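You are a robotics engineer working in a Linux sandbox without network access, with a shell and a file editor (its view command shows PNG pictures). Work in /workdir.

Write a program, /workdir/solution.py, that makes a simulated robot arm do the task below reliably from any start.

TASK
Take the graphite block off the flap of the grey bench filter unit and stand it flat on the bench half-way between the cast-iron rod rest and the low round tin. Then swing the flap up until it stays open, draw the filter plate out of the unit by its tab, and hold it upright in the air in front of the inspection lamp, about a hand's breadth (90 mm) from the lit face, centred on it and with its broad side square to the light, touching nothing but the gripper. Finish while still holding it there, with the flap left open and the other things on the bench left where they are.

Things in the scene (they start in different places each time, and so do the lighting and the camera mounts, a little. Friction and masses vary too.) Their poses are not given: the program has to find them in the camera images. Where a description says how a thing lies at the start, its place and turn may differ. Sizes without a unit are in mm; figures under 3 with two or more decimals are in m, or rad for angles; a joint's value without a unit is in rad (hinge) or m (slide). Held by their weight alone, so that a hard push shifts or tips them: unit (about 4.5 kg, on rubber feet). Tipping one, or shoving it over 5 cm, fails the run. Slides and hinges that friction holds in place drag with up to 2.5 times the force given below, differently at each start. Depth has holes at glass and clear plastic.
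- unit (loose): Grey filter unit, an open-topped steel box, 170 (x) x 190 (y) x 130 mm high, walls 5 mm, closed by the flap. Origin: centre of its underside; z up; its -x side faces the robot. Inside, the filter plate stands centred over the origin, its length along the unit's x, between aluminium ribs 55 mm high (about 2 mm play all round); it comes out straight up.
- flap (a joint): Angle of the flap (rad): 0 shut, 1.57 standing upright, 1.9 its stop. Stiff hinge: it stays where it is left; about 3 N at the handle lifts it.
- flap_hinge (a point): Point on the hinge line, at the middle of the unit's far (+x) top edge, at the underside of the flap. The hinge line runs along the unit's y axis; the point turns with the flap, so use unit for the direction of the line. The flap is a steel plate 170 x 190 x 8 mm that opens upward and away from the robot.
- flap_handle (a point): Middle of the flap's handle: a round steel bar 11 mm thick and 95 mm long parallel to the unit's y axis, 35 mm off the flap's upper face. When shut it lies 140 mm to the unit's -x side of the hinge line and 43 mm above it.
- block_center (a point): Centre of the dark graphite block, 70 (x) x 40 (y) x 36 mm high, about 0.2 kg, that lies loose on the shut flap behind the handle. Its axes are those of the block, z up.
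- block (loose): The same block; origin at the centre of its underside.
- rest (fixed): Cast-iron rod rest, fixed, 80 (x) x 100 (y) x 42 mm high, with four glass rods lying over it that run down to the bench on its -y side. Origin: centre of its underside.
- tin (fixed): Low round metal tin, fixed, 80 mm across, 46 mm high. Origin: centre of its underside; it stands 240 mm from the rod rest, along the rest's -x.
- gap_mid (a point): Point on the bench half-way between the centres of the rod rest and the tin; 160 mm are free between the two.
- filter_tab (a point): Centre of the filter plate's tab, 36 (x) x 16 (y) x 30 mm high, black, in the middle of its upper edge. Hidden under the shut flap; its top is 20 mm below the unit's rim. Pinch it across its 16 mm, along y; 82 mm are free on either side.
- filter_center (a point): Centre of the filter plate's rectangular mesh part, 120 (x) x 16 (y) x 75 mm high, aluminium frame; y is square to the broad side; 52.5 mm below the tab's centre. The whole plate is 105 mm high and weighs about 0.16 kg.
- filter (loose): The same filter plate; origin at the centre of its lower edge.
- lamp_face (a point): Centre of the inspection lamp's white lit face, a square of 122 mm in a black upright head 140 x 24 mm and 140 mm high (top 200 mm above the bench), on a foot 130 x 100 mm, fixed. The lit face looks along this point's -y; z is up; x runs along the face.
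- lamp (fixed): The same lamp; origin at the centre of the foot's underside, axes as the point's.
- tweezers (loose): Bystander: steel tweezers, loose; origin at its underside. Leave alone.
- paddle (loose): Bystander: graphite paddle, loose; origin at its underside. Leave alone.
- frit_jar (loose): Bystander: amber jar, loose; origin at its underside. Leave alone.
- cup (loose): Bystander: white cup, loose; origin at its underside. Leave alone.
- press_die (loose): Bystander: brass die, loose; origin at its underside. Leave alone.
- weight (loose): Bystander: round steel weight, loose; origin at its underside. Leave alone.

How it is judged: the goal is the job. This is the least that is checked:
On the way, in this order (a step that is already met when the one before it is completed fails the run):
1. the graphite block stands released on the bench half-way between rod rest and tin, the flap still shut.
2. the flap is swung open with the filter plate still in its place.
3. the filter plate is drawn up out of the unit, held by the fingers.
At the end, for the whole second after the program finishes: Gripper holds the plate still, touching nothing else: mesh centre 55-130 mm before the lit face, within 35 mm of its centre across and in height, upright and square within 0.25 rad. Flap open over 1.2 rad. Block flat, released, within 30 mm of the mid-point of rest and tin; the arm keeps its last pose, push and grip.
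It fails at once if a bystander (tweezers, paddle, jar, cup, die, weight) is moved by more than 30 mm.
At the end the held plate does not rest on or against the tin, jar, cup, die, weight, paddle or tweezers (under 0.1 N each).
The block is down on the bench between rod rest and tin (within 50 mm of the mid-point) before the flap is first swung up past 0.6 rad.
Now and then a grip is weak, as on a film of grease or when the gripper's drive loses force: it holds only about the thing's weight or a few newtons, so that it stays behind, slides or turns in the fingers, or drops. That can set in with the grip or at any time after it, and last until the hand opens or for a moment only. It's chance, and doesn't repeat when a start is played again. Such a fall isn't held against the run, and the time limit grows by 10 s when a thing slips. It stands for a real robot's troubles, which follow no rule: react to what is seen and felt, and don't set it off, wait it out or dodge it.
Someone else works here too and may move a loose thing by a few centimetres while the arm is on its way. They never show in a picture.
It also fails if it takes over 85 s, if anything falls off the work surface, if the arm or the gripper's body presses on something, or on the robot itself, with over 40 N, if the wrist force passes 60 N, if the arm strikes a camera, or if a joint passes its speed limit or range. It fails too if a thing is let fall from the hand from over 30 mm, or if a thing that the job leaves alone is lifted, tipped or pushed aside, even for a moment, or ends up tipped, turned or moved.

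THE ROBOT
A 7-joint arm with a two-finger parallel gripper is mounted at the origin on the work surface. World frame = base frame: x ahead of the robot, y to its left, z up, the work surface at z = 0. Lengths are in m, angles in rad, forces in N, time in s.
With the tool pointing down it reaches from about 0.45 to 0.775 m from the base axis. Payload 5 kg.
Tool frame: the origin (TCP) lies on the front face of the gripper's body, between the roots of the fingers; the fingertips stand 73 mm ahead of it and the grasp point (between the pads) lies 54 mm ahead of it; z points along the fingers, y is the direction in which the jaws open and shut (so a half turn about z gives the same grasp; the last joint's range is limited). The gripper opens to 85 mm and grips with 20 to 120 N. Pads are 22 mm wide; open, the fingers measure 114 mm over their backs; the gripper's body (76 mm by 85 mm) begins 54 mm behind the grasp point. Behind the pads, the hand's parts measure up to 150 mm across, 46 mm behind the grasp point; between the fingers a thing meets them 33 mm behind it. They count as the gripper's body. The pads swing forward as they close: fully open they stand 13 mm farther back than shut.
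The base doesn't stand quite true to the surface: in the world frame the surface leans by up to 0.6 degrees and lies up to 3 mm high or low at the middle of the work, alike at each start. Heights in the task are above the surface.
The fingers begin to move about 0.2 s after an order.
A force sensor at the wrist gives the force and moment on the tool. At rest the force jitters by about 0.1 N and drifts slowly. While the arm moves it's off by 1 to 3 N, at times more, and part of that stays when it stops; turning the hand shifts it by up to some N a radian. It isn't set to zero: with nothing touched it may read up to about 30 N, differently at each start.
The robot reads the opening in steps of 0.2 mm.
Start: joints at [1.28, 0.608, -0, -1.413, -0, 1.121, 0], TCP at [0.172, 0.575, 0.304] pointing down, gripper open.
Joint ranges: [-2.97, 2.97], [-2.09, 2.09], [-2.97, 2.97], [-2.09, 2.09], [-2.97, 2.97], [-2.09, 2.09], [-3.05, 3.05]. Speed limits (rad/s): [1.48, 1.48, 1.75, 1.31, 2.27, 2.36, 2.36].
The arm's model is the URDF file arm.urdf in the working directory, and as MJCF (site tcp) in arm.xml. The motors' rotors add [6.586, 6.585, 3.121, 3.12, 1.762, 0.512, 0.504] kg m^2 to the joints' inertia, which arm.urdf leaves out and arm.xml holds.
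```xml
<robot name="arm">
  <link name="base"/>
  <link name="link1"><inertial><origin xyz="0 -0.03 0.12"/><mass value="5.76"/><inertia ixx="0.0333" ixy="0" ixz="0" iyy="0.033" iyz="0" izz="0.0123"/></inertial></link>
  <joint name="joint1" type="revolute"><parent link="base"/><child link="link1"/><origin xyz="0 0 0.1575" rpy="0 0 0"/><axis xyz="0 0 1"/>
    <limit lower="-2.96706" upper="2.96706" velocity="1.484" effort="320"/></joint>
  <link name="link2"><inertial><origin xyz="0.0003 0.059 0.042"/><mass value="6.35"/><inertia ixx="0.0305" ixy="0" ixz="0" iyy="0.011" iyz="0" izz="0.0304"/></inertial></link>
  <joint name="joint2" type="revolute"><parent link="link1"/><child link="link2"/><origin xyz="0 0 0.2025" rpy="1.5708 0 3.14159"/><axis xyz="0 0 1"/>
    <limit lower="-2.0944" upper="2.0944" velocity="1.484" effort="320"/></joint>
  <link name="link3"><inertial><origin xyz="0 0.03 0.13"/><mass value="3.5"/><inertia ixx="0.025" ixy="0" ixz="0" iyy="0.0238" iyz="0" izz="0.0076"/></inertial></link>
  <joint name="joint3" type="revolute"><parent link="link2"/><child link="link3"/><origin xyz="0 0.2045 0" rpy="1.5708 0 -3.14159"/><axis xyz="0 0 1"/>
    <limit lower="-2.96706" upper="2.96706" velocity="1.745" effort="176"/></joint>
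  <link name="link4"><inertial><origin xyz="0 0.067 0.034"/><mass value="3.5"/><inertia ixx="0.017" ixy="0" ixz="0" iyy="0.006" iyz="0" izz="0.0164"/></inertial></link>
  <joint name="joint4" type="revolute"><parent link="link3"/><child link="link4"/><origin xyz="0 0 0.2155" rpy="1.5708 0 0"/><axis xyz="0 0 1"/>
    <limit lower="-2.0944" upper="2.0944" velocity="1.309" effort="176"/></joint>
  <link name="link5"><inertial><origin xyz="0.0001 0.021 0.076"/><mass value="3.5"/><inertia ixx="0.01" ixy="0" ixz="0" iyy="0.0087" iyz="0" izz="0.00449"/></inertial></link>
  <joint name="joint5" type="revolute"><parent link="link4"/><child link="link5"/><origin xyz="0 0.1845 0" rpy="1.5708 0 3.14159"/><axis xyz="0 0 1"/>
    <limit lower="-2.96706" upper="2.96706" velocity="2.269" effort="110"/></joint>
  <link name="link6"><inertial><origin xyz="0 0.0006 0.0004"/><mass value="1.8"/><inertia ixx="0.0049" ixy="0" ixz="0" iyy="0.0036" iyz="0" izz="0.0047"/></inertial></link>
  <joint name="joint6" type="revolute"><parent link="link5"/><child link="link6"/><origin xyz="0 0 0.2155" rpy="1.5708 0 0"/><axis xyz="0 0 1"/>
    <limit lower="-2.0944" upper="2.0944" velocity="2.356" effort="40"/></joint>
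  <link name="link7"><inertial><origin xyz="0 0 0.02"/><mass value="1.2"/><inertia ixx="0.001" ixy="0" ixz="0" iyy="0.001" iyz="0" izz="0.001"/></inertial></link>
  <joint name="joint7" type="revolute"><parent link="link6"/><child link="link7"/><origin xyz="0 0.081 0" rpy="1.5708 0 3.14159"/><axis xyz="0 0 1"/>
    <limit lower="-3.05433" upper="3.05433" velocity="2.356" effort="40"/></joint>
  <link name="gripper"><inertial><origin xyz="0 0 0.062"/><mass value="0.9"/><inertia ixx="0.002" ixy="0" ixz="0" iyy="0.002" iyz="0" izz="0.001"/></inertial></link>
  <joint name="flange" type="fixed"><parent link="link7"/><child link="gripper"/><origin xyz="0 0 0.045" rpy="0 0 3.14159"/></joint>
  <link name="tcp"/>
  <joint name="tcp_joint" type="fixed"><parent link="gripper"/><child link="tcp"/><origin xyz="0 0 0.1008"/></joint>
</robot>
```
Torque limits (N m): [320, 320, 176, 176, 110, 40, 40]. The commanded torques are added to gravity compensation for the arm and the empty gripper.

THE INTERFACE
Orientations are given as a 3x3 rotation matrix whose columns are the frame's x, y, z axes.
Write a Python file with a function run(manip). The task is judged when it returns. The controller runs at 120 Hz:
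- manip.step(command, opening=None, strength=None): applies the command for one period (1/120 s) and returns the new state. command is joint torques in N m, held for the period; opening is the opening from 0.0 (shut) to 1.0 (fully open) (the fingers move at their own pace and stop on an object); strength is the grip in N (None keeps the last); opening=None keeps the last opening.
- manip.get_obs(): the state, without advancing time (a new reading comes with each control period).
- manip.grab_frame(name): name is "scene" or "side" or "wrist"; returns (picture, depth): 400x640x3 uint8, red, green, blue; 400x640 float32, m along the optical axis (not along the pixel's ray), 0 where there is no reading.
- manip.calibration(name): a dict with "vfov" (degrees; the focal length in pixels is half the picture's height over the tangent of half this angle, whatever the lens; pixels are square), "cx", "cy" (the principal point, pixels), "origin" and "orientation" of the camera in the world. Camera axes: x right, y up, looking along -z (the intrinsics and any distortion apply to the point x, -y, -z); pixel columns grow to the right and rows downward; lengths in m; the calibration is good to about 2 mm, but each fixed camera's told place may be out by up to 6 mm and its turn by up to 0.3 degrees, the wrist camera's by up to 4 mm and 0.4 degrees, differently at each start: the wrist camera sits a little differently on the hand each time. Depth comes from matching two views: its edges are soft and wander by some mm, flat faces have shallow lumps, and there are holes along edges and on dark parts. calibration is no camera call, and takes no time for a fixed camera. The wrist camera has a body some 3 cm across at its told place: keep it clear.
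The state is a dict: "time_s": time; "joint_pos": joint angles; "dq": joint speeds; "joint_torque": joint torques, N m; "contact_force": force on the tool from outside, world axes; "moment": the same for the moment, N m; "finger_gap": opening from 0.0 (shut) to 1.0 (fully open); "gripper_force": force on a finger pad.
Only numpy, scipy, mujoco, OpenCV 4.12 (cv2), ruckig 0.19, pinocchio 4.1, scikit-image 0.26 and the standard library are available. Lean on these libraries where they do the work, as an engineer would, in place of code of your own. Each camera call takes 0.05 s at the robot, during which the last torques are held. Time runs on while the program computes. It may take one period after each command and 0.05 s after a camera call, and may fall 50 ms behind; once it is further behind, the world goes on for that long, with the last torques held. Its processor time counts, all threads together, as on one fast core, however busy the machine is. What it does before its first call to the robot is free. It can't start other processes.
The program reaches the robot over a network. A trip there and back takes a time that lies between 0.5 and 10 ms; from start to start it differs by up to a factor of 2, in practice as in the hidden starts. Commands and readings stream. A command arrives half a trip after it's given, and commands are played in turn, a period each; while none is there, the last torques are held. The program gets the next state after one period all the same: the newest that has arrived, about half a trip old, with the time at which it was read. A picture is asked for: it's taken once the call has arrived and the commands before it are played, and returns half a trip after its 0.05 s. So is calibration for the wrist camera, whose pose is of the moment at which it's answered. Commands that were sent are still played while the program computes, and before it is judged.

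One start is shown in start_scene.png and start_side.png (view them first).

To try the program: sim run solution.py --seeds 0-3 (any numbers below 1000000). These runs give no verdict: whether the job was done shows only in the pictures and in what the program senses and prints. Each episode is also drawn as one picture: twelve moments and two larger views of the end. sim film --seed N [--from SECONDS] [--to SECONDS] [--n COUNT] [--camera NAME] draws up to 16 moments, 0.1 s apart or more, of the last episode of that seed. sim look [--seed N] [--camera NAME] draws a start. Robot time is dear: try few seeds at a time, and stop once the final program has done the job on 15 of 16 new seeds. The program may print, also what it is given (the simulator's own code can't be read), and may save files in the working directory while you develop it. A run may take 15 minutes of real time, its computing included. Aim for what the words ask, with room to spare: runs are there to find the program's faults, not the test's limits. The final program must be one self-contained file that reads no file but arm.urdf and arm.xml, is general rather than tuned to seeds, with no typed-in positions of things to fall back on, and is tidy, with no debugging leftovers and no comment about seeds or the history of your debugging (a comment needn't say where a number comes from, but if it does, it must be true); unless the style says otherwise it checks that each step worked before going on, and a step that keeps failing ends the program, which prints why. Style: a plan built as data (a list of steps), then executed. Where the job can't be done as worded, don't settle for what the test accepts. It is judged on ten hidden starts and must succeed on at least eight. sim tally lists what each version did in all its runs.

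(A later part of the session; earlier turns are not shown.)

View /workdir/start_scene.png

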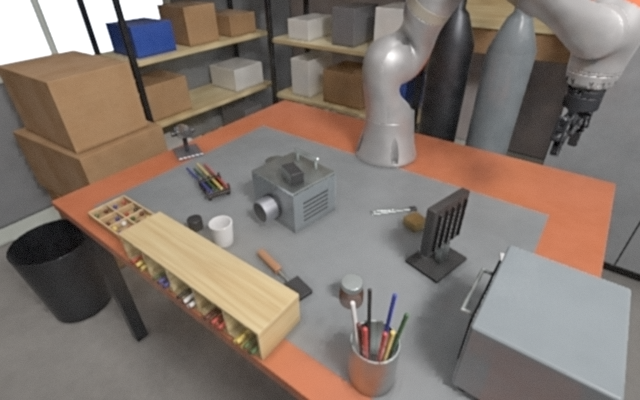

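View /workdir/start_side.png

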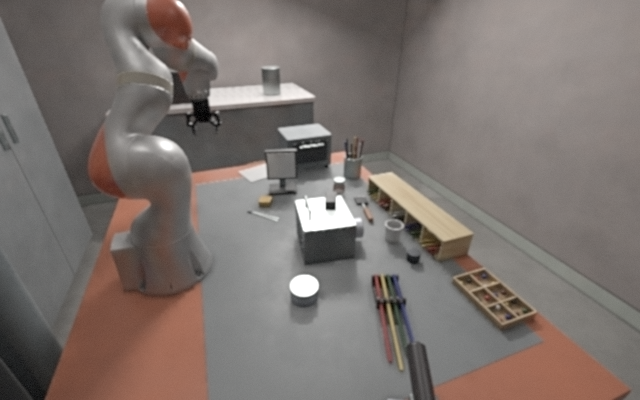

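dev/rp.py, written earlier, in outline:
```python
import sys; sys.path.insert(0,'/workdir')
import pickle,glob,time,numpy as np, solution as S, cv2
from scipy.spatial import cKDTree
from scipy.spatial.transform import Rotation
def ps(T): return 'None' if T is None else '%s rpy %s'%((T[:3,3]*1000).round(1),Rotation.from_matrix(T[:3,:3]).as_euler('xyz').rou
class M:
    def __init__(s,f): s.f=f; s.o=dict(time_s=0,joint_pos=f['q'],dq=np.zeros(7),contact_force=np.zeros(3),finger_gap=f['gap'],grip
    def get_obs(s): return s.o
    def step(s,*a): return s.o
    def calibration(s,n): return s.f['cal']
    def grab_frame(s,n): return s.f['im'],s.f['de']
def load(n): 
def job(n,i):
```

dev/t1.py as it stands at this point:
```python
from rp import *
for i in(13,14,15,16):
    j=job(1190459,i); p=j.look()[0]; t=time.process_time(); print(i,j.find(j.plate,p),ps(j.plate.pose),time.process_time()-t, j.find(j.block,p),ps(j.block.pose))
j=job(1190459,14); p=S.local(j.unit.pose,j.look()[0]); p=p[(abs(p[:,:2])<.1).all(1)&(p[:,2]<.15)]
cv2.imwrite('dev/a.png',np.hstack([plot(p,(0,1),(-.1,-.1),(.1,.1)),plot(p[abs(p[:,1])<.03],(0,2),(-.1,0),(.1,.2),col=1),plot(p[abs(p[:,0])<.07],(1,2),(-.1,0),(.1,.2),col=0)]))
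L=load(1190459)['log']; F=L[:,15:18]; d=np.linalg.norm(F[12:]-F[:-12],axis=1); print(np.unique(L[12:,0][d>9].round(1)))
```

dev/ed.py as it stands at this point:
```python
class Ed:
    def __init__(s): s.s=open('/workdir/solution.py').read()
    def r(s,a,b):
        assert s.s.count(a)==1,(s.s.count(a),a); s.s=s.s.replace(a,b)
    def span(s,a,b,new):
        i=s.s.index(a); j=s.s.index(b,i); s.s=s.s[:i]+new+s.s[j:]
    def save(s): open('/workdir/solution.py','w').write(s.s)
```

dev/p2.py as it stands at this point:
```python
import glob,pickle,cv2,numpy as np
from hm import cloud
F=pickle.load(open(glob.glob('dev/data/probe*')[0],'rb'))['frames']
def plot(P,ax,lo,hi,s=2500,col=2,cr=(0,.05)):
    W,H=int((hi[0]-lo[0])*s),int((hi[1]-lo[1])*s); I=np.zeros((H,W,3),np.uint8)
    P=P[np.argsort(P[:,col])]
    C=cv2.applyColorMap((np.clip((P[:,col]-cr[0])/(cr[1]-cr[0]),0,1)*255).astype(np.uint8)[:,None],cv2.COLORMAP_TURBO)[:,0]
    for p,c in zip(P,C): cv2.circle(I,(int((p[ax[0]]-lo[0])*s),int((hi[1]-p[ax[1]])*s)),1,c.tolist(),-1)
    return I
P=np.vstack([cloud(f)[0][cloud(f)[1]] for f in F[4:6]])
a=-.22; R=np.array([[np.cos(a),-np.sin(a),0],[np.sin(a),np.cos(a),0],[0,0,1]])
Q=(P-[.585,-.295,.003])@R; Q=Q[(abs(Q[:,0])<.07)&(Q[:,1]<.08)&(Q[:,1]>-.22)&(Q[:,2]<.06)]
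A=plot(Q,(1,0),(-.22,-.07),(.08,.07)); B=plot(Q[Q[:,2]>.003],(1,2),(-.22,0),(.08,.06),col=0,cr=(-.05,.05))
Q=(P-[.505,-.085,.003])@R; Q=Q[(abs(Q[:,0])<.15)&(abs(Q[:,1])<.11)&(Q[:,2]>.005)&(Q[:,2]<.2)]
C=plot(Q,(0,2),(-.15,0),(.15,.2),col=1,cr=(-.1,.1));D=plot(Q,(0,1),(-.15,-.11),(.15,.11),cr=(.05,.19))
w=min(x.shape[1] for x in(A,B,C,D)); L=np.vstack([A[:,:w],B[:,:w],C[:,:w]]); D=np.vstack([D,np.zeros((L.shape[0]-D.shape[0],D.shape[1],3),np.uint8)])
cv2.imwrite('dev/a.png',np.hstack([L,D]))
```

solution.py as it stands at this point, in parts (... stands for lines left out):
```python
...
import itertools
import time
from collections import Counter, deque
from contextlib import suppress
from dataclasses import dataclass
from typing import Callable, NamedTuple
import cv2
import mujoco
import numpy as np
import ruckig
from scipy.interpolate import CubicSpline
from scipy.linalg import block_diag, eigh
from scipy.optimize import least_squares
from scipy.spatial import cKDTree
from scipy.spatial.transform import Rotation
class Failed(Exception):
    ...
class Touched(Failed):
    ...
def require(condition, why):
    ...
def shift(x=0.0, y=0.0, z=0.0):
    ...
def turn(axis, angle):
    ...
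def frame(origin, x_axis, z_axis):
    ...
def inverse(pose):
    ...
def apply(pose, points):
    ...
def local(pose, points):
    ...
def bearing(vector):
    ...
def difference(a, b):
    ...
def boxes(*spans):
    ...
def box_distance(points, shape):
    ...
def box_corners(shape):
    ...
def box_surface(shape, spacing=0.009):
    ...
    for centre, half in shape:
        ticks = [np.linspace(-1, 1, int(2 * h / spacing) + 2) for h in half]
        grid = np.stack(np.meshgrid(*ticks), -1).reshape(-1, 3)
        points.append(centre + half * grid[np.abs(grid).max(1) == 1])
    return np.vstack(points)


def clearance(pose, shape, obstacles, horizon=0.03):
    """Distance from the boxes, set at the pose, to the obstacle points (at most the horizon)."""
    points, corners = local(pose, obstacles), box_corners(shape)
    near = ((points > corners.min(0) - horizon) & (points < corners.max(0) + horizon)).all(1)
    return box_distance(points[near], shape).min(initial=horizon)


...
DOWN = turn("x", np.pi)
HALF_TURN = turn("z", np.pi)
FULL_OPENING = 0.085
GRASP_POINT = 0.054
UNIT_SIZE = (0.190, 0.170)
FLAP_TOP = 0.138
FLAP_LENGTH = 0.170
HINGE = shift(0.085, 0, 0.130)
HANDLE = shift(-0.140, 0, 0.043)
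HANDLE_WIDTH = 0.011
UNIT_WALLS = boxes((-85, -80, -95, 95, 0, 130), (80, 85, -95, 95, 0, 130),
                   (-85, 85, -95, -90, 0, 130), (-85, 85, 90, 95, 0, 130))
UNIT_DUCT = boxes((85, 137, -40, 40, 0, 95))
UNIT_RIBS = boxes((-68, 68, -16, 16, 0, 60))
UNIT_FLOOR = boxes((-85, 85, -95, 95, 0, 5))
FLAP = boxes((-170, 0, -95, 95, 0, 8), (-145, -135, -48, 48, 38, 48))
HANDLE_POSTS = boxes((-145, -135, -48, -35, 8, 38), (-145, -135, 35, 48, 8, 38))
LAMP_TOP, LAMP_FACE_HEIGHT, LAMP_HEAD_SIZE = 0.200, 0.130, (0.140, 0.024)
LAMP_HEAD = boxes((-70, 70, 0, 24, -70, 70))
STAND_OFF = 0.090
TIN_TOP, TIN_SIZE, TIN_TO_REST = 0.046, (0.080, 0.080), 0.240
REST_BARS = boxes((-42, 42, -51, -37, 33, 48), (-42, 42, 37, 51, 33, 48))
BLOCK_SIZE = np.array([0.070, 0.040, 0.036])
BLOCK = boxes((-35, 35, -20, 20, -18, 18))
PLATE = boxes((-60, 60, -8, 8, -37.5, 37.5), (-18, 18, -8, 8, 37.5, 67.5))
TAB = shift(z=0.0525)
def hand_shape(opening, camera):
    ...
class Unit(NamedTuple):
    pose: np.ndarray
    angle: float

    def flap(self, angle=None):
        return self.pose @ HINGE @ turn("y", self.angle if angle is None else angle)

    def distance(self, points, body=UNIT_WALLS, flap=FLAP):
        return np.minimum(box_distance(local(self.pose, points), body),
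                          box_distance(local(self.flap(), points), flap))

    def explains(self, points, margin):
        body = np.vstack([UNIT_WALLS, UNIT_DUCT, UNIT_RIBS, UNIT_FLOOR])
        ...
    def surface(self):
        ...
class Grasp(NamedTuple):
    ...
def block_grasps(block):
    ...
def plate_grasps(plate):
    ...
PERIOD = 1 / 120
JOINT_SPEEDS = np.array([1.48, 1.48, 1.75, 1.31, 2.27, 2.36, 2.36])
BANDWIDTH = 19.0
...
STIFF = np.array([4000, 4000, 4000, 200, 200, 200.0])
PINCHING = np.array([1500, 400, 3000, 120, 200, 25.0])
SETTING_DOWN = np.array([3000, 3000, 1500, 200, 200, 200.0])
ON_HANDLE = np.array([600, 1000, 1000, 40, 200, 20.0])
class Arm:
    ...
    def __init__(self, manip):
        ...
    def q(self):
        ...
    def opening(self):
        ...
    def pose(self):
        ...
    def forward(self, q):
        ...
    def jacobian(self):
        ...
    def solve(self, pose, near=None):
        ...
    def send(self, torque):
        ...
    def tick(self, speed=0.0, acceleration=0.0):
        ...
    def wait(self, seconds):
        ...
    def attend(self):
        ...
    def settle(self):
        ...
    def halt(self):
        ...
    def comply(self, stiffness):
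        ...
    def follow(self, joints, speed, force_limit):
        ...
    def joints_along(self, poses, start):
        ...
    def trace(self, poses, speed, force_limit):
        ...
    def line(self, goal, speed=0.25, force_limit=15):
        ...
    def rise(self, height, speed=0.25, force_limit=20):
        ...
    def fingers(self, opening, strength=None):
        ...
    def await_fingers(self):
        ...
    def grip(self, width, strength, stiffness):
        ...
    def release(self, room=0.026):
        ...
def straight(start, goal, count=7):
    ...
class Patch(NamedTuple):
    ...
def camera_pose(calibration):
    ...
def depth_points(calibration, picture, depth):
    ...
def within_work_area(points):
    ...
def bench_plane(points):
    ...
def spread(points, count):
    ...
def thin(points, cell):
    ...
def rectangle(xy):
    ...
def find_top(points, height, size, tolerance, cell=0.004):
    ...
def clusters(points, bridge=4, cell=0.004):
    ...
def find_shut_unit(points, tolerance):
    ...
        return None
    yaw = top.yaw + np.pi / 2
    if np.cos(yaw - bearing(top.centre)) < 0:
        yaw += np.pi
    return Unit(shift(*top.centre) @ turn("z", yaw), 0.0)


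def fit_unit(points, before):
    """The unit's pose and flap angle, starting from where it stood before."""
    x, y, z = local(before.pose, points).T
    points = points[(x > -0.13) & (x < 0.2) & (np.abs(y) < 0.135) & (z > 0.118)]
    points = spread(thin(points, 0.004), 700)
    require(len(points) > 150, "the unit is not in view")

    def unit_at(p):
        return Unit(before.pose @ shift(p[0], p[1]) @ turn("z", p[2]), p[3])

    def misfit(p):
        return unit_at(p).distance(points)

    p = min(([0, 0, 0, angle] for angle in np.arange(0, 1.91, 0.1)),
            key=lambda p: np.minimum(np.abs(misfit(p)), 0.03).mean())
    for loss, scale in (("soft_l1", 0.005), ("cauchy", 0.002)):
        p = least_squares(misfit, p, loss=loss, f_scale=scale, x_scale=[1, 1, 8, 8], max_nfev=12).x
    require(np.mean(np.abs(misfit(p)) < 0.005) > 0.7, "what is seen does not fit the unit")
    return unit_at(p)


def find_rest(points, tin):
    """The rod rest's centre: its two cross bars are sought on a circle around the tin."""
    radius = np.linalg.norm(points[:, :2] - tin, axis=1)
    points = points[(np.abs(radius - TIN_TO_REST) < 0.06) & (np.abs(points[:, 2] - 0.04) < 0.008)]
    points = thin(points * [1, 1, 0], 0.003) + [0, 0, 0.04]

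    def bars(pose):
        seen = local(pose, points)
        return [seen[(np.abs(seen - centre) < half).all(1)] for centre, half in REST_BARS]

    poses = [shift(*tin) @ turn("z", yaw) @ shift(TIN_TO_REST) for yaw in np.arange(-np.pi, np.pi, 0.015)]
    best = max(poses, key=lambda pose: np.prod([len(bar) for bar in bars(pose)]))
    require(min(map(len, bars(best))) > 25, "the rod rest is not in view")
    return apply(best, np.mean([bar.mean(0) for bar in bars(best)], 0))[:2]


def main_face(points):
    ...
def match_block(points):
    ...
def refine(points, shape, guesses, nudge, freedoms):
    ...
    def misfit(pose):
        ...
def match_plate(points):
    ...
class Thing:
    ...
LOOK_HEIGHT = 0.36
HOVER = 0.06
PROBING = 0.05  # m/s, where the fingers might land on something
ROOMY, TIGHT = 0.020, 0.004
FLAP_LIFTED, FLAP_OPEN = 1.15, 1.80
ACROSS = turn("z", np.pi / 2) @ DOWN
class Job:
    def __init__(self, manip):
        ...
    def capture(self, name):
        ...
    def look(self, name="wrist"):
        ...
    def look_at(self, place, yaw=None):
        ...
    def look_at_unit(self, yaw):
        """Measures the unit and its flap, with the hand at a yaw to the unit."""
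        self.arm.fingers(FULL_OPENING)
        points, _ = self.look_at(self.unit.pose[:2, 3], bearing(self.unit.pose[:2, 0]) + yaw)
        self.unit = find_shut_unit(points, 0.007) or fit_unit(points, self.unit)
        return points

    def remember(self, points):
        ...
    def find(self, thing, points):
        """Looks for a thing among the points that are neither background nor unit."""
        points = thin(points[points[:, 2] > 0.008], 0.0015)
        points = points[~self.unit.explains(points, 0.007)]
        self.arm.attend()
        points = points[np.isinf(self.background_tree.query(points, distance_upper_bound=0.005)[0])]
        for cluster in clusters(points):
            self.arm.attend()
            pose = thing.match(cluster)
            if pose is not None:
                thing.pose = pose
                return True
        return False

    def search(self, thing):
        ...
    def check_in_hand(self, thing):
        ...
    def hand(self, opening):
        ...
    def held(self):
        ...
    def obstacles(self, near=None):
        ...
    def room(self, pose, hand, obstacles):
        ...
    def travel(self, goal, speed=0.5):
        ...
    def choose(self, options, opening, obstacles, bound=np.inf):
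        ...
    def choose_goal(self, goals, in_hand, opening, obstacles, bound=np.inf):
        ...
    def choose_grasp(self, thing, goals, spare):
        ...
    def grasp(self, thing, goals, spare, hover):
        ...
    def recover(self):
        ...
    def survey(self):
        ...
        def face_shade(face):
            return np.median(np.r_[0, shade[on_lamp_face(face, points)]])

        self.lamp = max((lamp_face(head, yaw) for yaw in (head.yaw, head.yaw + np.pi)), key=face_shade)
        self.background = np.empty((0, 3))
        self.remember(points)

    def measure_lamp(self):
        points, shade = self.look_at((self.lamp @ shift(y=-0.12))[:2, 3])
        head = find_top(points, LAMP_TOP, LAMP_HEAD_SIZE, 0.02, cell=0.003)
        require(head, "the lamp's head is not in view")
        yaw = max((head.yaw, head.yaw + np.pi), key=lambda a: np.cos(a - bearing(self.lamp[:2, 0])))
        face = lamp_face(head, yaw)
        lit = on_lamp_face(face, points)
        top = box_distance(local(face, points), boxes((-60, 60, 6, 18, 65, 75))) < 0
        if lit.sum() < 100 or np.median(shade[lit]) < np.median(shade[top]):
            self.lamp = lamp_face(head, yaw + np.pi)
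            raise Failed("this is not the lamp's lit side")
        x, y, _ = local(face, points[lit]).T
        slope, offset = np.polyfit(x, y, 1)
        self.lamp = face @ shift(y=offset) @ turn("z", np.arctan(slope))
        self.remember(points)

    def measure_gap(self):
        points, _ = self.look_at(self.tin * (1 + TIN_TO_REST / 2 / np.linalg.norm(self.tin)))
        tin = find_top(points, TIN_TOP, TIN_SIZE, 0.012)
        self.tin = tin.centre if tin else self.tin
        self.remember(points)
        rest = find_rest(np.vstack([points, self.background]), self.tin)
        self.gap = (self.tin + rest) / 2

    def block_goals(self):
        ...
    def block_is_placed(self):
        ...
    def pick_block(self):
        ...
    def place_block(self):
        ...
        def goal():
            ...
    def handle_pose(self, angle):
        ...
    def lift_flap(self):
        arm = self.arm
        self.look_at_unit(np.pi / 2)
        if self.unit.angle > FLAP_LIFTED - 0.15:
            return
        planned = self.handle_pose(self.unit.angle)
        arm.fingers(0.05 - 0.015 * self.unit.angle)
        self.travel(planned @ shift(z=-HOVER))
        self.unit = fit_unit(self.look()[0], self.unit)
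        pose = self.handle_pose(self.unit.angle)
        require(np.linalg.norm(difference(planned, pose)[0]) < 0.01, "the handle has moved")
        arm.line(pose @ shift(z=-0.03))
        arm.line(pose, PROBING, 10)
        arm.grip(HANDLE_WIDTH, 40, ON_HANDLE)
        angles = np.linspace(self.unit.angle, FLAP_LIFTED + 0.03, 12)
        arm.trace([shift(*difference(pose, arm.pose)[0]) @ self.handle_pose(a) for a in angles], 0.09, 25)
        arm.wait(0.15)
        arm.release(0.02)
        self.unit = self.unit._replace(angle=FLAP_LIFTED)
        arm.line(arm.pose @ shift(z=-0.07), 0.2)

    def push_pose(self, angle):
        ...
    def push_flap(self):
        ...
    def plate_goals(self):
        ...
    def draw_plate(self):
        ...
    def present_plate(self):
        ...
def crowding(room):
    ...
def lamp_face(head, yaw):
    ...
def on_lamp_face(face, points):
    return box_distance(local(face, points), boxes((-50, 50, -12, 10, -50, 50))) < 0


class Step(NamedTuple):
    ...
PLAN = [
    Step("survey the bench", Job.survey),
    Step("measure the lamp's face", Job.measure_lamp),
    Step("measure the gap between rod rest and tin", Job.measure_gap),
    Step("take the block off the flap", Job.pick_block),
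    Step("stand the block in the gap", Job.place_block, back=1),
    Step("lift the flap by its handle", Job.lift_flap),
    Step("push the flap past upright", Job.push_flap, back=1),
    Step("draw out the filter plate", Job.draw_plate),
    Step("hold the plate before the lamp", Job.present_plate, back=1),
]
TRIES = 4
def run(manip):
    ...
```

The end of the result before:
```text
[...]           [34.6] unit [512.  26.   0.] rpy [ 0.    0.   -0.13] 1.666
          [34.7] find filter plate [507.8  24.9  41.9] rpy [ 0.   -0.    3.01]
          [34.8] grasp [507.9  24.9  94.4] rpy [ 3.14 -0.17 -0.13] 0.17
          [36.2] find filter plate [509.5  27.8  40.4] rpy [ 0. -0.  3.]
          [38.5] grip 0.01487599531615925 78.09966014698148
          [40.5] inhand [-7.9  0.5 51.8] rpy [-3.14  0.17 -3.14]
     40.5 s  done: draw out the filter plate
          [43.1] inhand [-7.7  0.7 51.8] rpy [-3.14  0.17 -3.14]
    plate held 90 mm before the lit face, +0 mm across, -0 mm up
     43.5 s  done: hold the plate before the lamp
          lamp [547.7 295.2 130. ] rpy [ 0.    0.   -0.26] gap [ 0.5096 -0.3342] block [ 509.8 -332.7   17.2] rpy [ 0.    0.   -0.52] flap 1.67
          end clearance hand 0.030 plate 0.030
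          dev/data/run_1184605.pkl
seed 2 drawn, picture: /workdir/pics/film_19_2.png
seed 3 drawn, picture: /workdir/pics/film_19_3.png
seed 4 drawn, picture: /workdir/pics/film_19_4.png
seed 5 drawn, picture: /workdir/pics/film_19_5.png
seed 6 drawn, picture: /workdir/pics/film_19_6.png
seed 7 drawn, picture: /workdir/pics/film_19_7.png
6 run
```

```bash
cd /workdir; cat > dev/t1.py <<'EOF'
from rp import *
ims=[]
for n in(1208957,1206527,1196754,1190459):
    j=job(n,3); p=S.local(j.lamp,j.look()[0]); print(ps(j.lamp)); p=p[(abs(p[:,:2])<.1).all(1)&(p[:,2]>.04)]
    print(S.find_top(j.look()[0],.2,S.LAMP_HEAD_SIZE,1,.003))
    ims.append(np.hstack([load(n)['frames'][3]['im'][...,::-1],plot(p,(0,1),(-.1,-.08),(.1,.08))]))
cv2.imwrite('dev/a.png',np.vstack(ims))
EOF
python dev/t1.py
```

View /workdir/dev/a.png

```text
[510.7 442.6 130. ] rpy [ 0.    0.   -0.16]
Patch(centre=array([0.4937, 0.4507]), size=array([0.115 , 0.0225]), yaw=np.float64(3.023886259730471), fill=1.0)
[524.4 385.7 130. ] rpy [ 0.    0.   -0.21]
Patch(centre=array([0.515 , 0.4018]), size=array([0.1116, 0.0244]), yaw=np.float64(2.9261256108552973), fill=1.0)
[487.  374.4 130. ] rpy [ 0.    0.   -0.27]
Patch(centre=array([0.4738, 0.3946]), size=array([0.1012, 0.0238]), yaw=np.float64(2.876327561106069), fill=1.0)
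[481.  304.7 130. ] rpy [0.  0.  0.1]
Patch(centre=array([0.4771, 0.3114]), size=array([0.1377, 0.0232]), yaw=np.float64(0.09504024646641458), fill=1.0)
```

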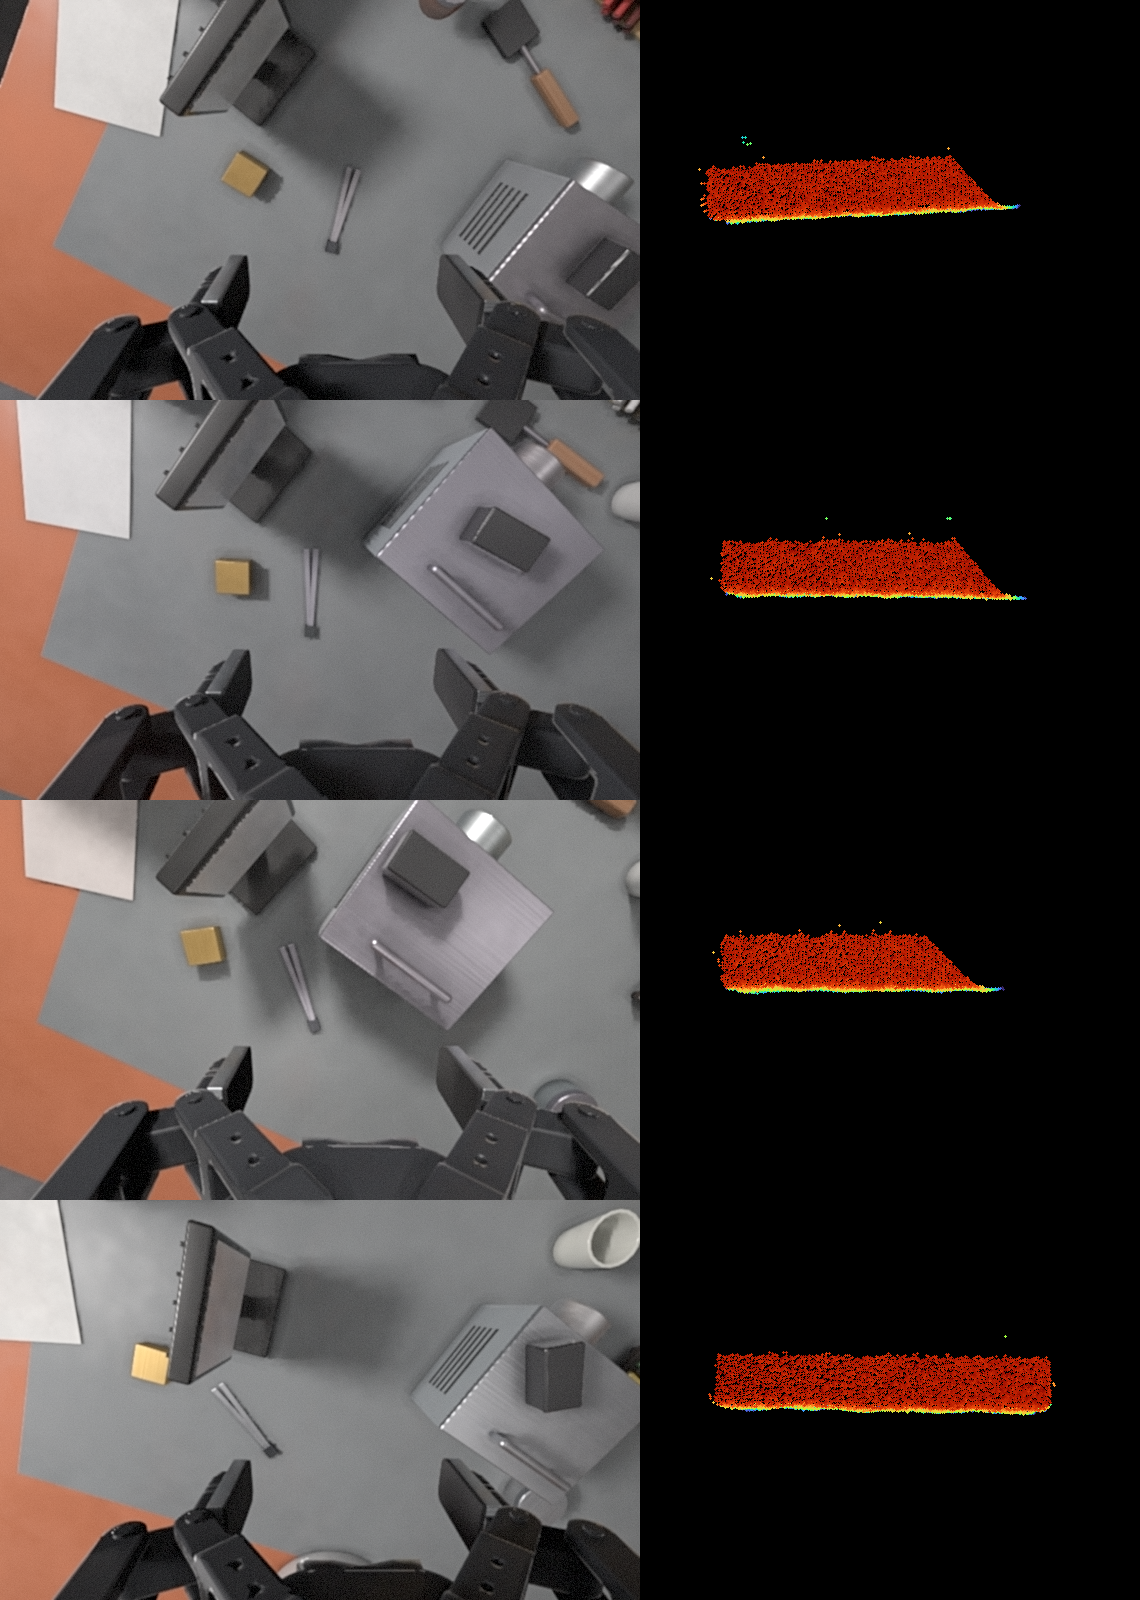

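```bash
cd /workdir/dev; python - <<'EOF'
from ed import Ed
e=Ed()
e.span('    def measure_lamp(self):','    def measure_gap','''    def measure_lamp(self):
        """Measures the head from above and in front. The lit side is the flat one, without fins."""
        along = bearing(self.lamp[:2, 0])
        outward = along if np.cos(along - bearing(self.lamp[:2, 3])) > 0 else along + np.pi
        points, _ = self.look_at((self.lamp @ shift(y=-0.12))[:2, 3], outward)
        head = find_top(points, LAMP_TOP, LAMP_HEAD_SIZE, 0.02, cell=0.003)
        require(head, "the lamp's head is not in view")
        yaw = max((head.yaw, head.yaw + np.pi), key=lambda a: np.cos(a - along))
        face = lamp_face(head, yaw)
        x, y, _ = local(face, points[on_lamp_face(face, points)]).T
        require(len(x) > 100, "the lamp's face is not in view")
        slope, offset = np.polyfit(x, y, 1)
        if np.mean(np.abs(y - slope * x - offset) < 0.002) < 0.85:
            self.lamp = lamp_face(head, yaw + np.pi)
            raise Failed("this is not the lamp's lit side")
        self.lamp = face @ shift(y=offset) @ turn("z", np.arctan(slope))
        self.remember(points)

''')
e.r('boxes((-50, 50, -12, 10, -50, 50))','boxes((-50, 50, -20, 10, -50, 50))')
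e.r('''        points = points[~self.unit.explains(points, 0.007)]
''','''        points = points[~self.unit.explains(points, 0.007)]
        points = points[box_distance(local(self.lamp, points), LAMP_HEAD) > 0.02]
''')
e.span('def fit_unit(','def find_rest','''def fit_unit(points, before, free_flap=True):
    """The unit's pose, and its flap's angle if that is free, starting from where it stood before."""
    x, y, z = local(before.pose, points).T
    points = points[(x > -0.13) & (x < 0.2) & (np.abs(y) < 0.135) & (z > 0.118)]
    points = spread(thin(points, 0.004), 700)
    require(len(points) > 150, "the unit is not in view")

    def unit_at(p):
        return Unit(before.pose @ shift(p[0], p[1]) @ turn("z", p[2] * 8), p[3] * 8 if free_flap else before.angle)

    def misfit(p):
        return unit_at(p).distance(points)

    def fitted(p):
        for loss, scale in (("soft_l1", 0.005), ("cauchy", 0.002)):
            p = least_squares(misfit, p, loss=loss, f_scale=scale, max_nfev=10).x
        return p

    def badness(p, cap):
        return np.minimum(np.abs(misfit(p)), cap).mean()

    guesses = [[0, 0, 0, angle / 8] for angle in np.arange(0, 1.91, 0.05)] if free_flap else [[0, 0, 0]]
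    p = fitted(min(guesses, key=lambda p: badness(p, 0.03)))
    require(np.mean(np.abs(misfit(p)) < 0.005) > 0.7, "what is seen does not fit the unit")
    return unit_at(p)


''')
e.r('fit_unit(points, self.unit)\n        return points','fit_unit(points, self.unit, free_flap=yaw != 0)\n        return points')
e.save()
EOF
cat > t1.py <<'EOF'
from rp import *
import copy
# unit fit robustness against displaced priors
rng=np.random.default_rng(0)
for n in(1209730,1192102,1184605):
  F=load(n)['frames']
  for i,free in((9,1),(10,1),(11,1),(12,1),(13,0)):
    j=job(n,i); p=j.look()[0]; ang=j.unit.angle if free else F[12+1]['job']['unit'][1]
    t=time.process_time(); u=S.fit_unit(p,j.unit,free); t=time.process_time()-t; E=[]
    for k in range(12):
        a=k*np.pi/6; b=S.Unit(u.pose@S.shift(.035*np.cos(a),.035*np.sin(a))@S.turn('z',rng.uniform(-.1,.1)),u.angle)
        try: v=S.fit_unit(p,b,free); E.append('%.0f/%.2f'%(1e3*np.linalg.norm(v.pose[:2,3]-u.pose[:2,3]),v.angle-u.angle))
        except S.Failed: E.append('X')
    print(n,i,ps(u.pose),round(u.angle,3),round(t,3),*E)
# lamp side
import glob
f=pickle.load(open(glob.glob('data/probe*')[0],'rb'))['frames']
for n in (1208957,1206527,1196754,1190459,1209730):
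    j=job(n,3); p=j.look()[0]; x,y,_=S.local(j.lamp,p[S.on_lamp_face(j.lamp,p)]).T; s,o=np.polyfit(x,y,1); print(len(x),np.mean(abs(y-s*x-o)<.002))
    v=[job(n,i) for i in(0,1)] if 0 else None
EOF
OMP_NUM_THREADS=1 python t1.py
```

```text
Traceback (most recent call last):
  File "/workdir/dev/t1.py", line 8, in <module>
    j=job(n,i); p=j.look()[0]; ang=j.unit.angle if free else F[12+1]['job']['unit'][1]
  File "/workdir/dev/rp.py", line 18, in job
    f=load(n)['frames'][i]; j=S.Job(M(f)); d=f['job']
                              ~~~~~^^^^^^
  File "/workdir/solution.py", line 662, in __init__
    self.arm = Arm(manip)
               ~~~^^^^^^^
  File "/workdir/solution.py", line 235, in __init__
    self.model = mujoco.MjModel.from_xml_path("arm.xml")
                 ~~~~~~~~~~~~~~~~~~~~~~~~~~~~^^^^^^^^^^^
ValueError: ParseXML: Error opening file 'arm.xml'
```

```bash
cd /workdir; sed -i "s#'data/probe#'dev/data/probe#" dev/t1.py; OMP_NUM_THREADS=1 python dev/t1.py; wc -l solution.py
```

```text
1209730 9 [540.7 117.5   0. ] rpy [ 0.    0.   -0.22] -0.0 0.047 0/-0.00 0/-0.00 0/-0.00 0/-0.00 0/-0.00 0/-0.00 0/-0.00 0/-0.00 0/-0.00 0/-0.00 0/-0.00 0/-0.00
1209730 10 [539.9 116.1   0. ] rpy [ 0.    0.   -0.21] -0.003 0.058 0/0.00 0/0.00 0/0.00 0/0.00 0/0.00 0/0.00 0/0.00 0/0.00 0/0.00 0/0.00 0/0.00 0/0.00
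1209730 11 [541.2 116.9   0. ] rpy [ 0.    0.   -0.21] 1.108 0.054 0/-0.00 0/-0.00 0/0.00 0/0.00 0/0.00 0/0.00 0/0.00 0/0.00 8/0.01 0/0.00 0/-0.00 0/-0.00
1209730 12 [541.5 116.3   0. ] rpy [ 0.    0.   -0.21] 1.792 0.037 1/-0.06 1/-0.06 1/-0.06 3/0.00 4/0.00 4/-0.00 9/0.06 1/-0.06 0/-0.00 4/-0.00 3/0.00 1/-0.06
1209730 13 [536.6 118.9   0. ] rpy [ 0.    0.   -0.21] 1.792 0.026 4/0.00 8/0.00 0/0.00 0/0.00 0/0.00 4/0.00 0/0.00 0/0.00 0/0.00 0/0.00 0/0.00 8/0.00
1192102 9 [561.4 -87.9   0. ] rpy [ 0.    0.   -0.06] -0.006 0.059 0/-0.00 0/-0.00 0/-0.00 0/-0.00 0/-0.00 0/0.00 0/-0.00 0/0.00 0/-0.00 1/-0.00 0/0.00 0/-0.00
1192102 10 [561.6 -88.4   0. ] rpy [ 0.    0.   -0.09] -0.008 0.061 0/-0.00 4/-0.00 0/-0.00 4/-0.00 4/-0.00 4/-0.00 0/-0.00 0/-0.00 0/0.00 0/-0.00 0/-0.00 0/-0.00
1192102 11 [561.2 -88.3   0. ] rpy [ 0.    0.   -0.06] 1.116 0.045 0/-0.00 0/-0.00 0/-0.00 4/0.00 0/-0.00 4/0.06 1/0.06 0/-0.00 7/0.01 5/0.00 4/-0.00 4/-0.00
1192102 12 [561.4 -88.1   0. ] rpy [ 0.    0.   -0.06] 1.793 0.035 1/-0.06 1/-0.06 1/-0.06 8/-0.00 0/-0.00 0/0.00 0/-0.00 0/-0.00 0/-0.00 0/-0.00 0/-0.00 1/-0.06
1192102 13 [559.1 -89.    0. ] rpy [ 0.    0.   -0.06] 1.793 0.022 0/0.00 8/0.00 0/0.00 4/0.00 0/0.00 4/0.00 8/0.00 8/0.00 0/0.00 0/0.00 0/0.00 8/0.00
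1184605 9 [510.2  24.7   0. ] rpy [ 0.    0.   -0.13] 0.001 0.052 0/0.00 0/0.00 0/0.00 0/-0.00 0/-0.00 0/-0.00 0/0.00 0/-0.00 0/-0.00 0/0.00 0/0.00 0/-0.00
1184605 10 [510.5  29.1   0. ] rpy [ 0.    0.   -0.13] -0.001 0.066 0/0.00 1/0.00 3/0.00 3/-0.00 0/0.00 0/0.00 0/0.00 3/0.00 0/0.00 3/0.00 0/0.00 3/0.00
1184605 11 [510.2  24.9   0. ] rpy [ 0.    0.   -0.13] 1.105 0.057 0/-0.00 0/0.00 0/0.00 0/0.00 0/0.00 2/0.06 0/0.00 2/0.06 2/0.06 0/0.00 1/0.01 0/-0.00
1184605 12 [510.5  24.3   0. ] rpy [ 0.    0.   -0.13] 1.78 0.05 1/-0.07 9/-0.00 1/-0.07 4/-0.01 3/-0.01 8/-0.00 9/0.06 0/0.00 8/-0.00 4/-0.01 9/0.06 1/-0.07
1184605 13 [509.8  26.3   0. ] rpy [ 0.    0.   -0.13] 1.78 0.018 3/0.00 4/0.00 0/0.00 0/0.00 0/0.00 3/0.00 0/0.00 0/0.00 0/0.00 4/0.00 4/0.00 8/0.00
1028 1.0
1450 1.0
1608 1.0
2130 1.0
2113 1.0
1123 solution.py
```

```bash
cd /workdir/dev; grep -c '' ../solution.py; grep -n '^def \|^class ' ../solution.py | wc -l; python - <<'EOF'
from ed import Ed
e=Ed()
e.r('''def clearance(pose''','''def near_faces(shape, eye):
    """Each box reduced to its broad face that looks at the eye."""
    shape = shape.copy()
    for centre, half in shape:
        axis = np.argmin(half)
        centre[axis] += np.copysign(half[axis], eye[axis] - centre[axis])
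        half[axis] = 0
    return shape


def clearance(pose''')
e.span('def fit_unit(','def find_rest','''def fit_unit(points, eye, before, free_flap=True):
    """The unit's pose, and its flap's angle if that is free, starting from where it stood before."""
    x, y, z = local(before.pose, points).T
    points = points[(x > -0.13) & (x < 0.2) & (np.abs(y) < 0.135) & (z > 0.118)]
    points = spread(thin(points, 0.004), 700)
    require(len(points) > 150, "the unit is not in view")
    lever = 0.125  # m per rad, so that all unknowns are lengths

    def unit_at(p):
        angle = p[3] / lever if free_flap else before.angle
        return Unit(before.pose @ shift(p[0], p[1]) @ turn("z", p[2] / lever), angle)

    def rough(p):
        unit = unit_at(p)
        return unit.distance(points, near_faces(UNIT_WALLS, local(unit.pose, eye)),
                             near_faces(FLAP, local(unit.flap(), eye)))

    def fine(p):
        return unit_at(p).distance(points, UNIT_WALLS, FLAP)

    guesses = [[0, 0, 0, angle * lever] for angle in np.arange(0, 1.91, 0.1)] if free_flap else [[0, 0, 0]]
    p = min(guesses, key=lambda p: np.minimum(rough(p), 0.03).mean())
    p = least_squares(rough, p, loss="soft_l1", f_scale=0.005, max_nfev=12).x
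    p = least_squares(fine, p, loss="cauchy", f_scale=0.002, max_nfev=8).x
    require(np.mean(np.abs(fine(p)) < 0.005) > 0.7, "what is seen does not fit the unit")
    return unit_at(p)


''')
e.r('def distance(self, points, body=UNIT_WALLS, flap=FLAP):','def distance(self, points, body, flap):')
e.r('fit_unit(points, self.unit, free_flap=yaw != 0)','fit_unit(points, self.eye, self.unit, yaw != 0)')
e.r('fit_unit(self.look()[0], self.unit)','fit_unit(self.look()[0], self.eye, self.unit)')
e.r('''    # Seeing

''','''    # Seeing

    @property
    def eye(self):
        return (self.arm.pose @ self.camera)[:3, 3]

''')
e.save()
EOF
cd ..; sed -i 's/S.fit_unit(p,/S.fit_unit(p,j.eye,/g' dev/t1.py;  OMP_NUM_THREADS=1 python dev/t1.py; sed -n 1,40p solution.py
```

```text
1123
47
1209730 9 [540.7 117.5   0. ] rpy [ 0.    0.   -0.22] -0.0 0.052 0/0.00 0/0.00 0/0.00 0/-0.00 0/0.00 0/0.00 0/0.00 0/0.00 0/-0.00 0/0.00 0/0.00 0/0.00
1209730 10 [539.9 116.1   0. ] rpy [ 0.    0.   -0.21] -0.003 0.053 0/0.00 0/0.00 0/0.00 0/0.00 0/-0.00 0/0.00 0/-0.00 0/-0.00 0/-0.00 0/0.00 0/-0.00 0/0.00
1209730 11 [541.2 116.9   0. ] rpy [ 0.    0.   -0.21] 1.108 0.044 0/-0.00 0/-0.00 0/-0.00 0/-0.00 0/0.00 0/0.00 0/0.00 0/0.00 0/-0.00 0/0.00 0/-0.00 0/-0.00
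1209730 12 [541.5 116.3   0. ] rpy [ 0.    0.   -0.21] 1.792 0.042 0/-0.00 0/-0.00 0/-0.00 0/-0.00 0/0.00 0/0.00 0/-0.00 0/0.00 0/-0.00 0/0.00 0/-0.00 0/-0.00
1209730 13 [536.6 118.9   0. ] rpy [ 0.    0.   -0.21] 1.792 0.025 0/0.00 0/0.00 0/0.00 0/0.00 0/0.00 0/0.00 0/0.00 0/0.00 0/0.00 0/0.00 0/0.00 0/0.00
1192102 9 [561.4 -87.9   0. ] rpy [ 0.    0.   -0.06] -0.006 0.049 0/0.00 0/-0.00 0/-0.00 0/-0.00 0/-0.00 0/0.00 0/0.00 0/0.00 0/0.00 1/-0.00 0/-0.00 0/0.00
1192102 10 [561.9 -86.5   0. ] rpy [ 0.    0.   -0.08] -0.008 0.059 0/0.00 0/-0.00 0/0.00 0/0.00 0/0.00 0/0.00 0/-0.00 0/0.00 0/0.00 0/-0.00 0/-0.00 0/-0.00
1192102 11 [561.2 -88.3   0. ] rpy [ 0.    0.   -0.06] 1.116 0.041 0/0.00 0/-0.00 0/-0.00 0/-0.00 0/0.00 0/-0.00 0/-0.00 0/-0.00 0/-0.00 0/-0.00 0/-0.00 0/-0.00
1192102 12 [561.4 -88.    0. ] rpy [ 0.    0.   -0.06] 1.793 0.051 0/0.00 0/0.00 0/0.00 0/-0.00 0/0.00 0/0.00 0/0.00 0/0.00 0/0.00 0/0.00 0/0.00 0/0.00
1192102 13 [559.1 -89.    0. ] rpy [ 0.    0.   -0.06] 1.793 0.025 0/0.00 0/0.00 0/0.00 0/0.00 0/0.00 0/0.00 0/0.00 0/0.00 0/0.00 0/0.00 0/0.00 0/0.00
1184605 9 [510.2  24.7   0. ] rpy [ 0.    0.   -0.13] 0.001 0.07 0/0.00 0/0.00 0/0.00 0/0.00 0/-0.00 0/0.00 0/0.00 0/0.00 0/0.00 0/0.00 0/0.00 0/0.00
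1184605 10 [510.5  29.1   0. ] rpy [ 0.    0.   -0.13] -0.001 0.073 0/0.00 0/0.00 0/-0.00 0/-0.00 0/0.00 0/0.00 0/0.00 0/0.00 0/0.00 0/0.00 0/0.00 0/0.00
1184605 11 [510.2  24.9   0. ] rpy [ 0.    0.   -0.13] 1.105 0.044 0/-0.00 0/0.00 0/-0.00 0/0.00 0/-0.00 0/0.00 0/0.00 0/0.00 0/0.00 0/-0.00 0/0.00 0/-0.00
1184605 12 [510.5  24.3   0. ] rpy [ 0.    0.   -0.13] 1.78 0.052 0/-0.00 0/-0.00 0/-0.00 0/-0.00 0/0.00 0/0.00 0/0.00 0/-0.00 0/-0.00 0/-0.00 0/-0.00 0/-0.00
1184605 13 [509.8  26.3   0. ] rpy [ 0.    0.   -0.13] 1.78 0.036 0/0.00 0/0.00 0/0.00 0/0.00 0/0.00 0/0.00 0/0.00 0/0.00 0/0.00 0/0.00 0/0.00 0/0.00
1028 1.0
1450 1.0
1608 1.0
2130 1.0
2113 1.0
"""Clear the filter unit's flap, open it, and hold the filter plate before the lamp.

The job is the list PLAN at the end of this file. Poses are 4x4 matrices in the bench frame (the
world frame levelled to the bench). The hand's frame is the tool frame moved to the grasp point.
"""
import itertools
import time
from collections import Counter, deque
from contextlib import suppress
from dataclasses import dataclass
from typing import Callable, NamedTuple

import cv2
import mujoco
import numpy as np
import ruckig
from scipy.interpolate import CubicSpline
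from scipy.linalg import block_diag, eigh
from scipy.optimize import least_squares
from scipy.spatial import cKDTree
from scipy.spatial.transform import Rotation


class Failed(Exception):
    """A step did not work; the text says why."""


class Touched(Failed):
    """A move was stopped by a force at the wrist."""


def require(condition, why):
    if not condition:
        raise Failed(why)


# ---------------------------------------------------------------------------------- geometry

def shift(x=0.0, y=0.0, z=0.0):
    pose = np.eye(4)
```

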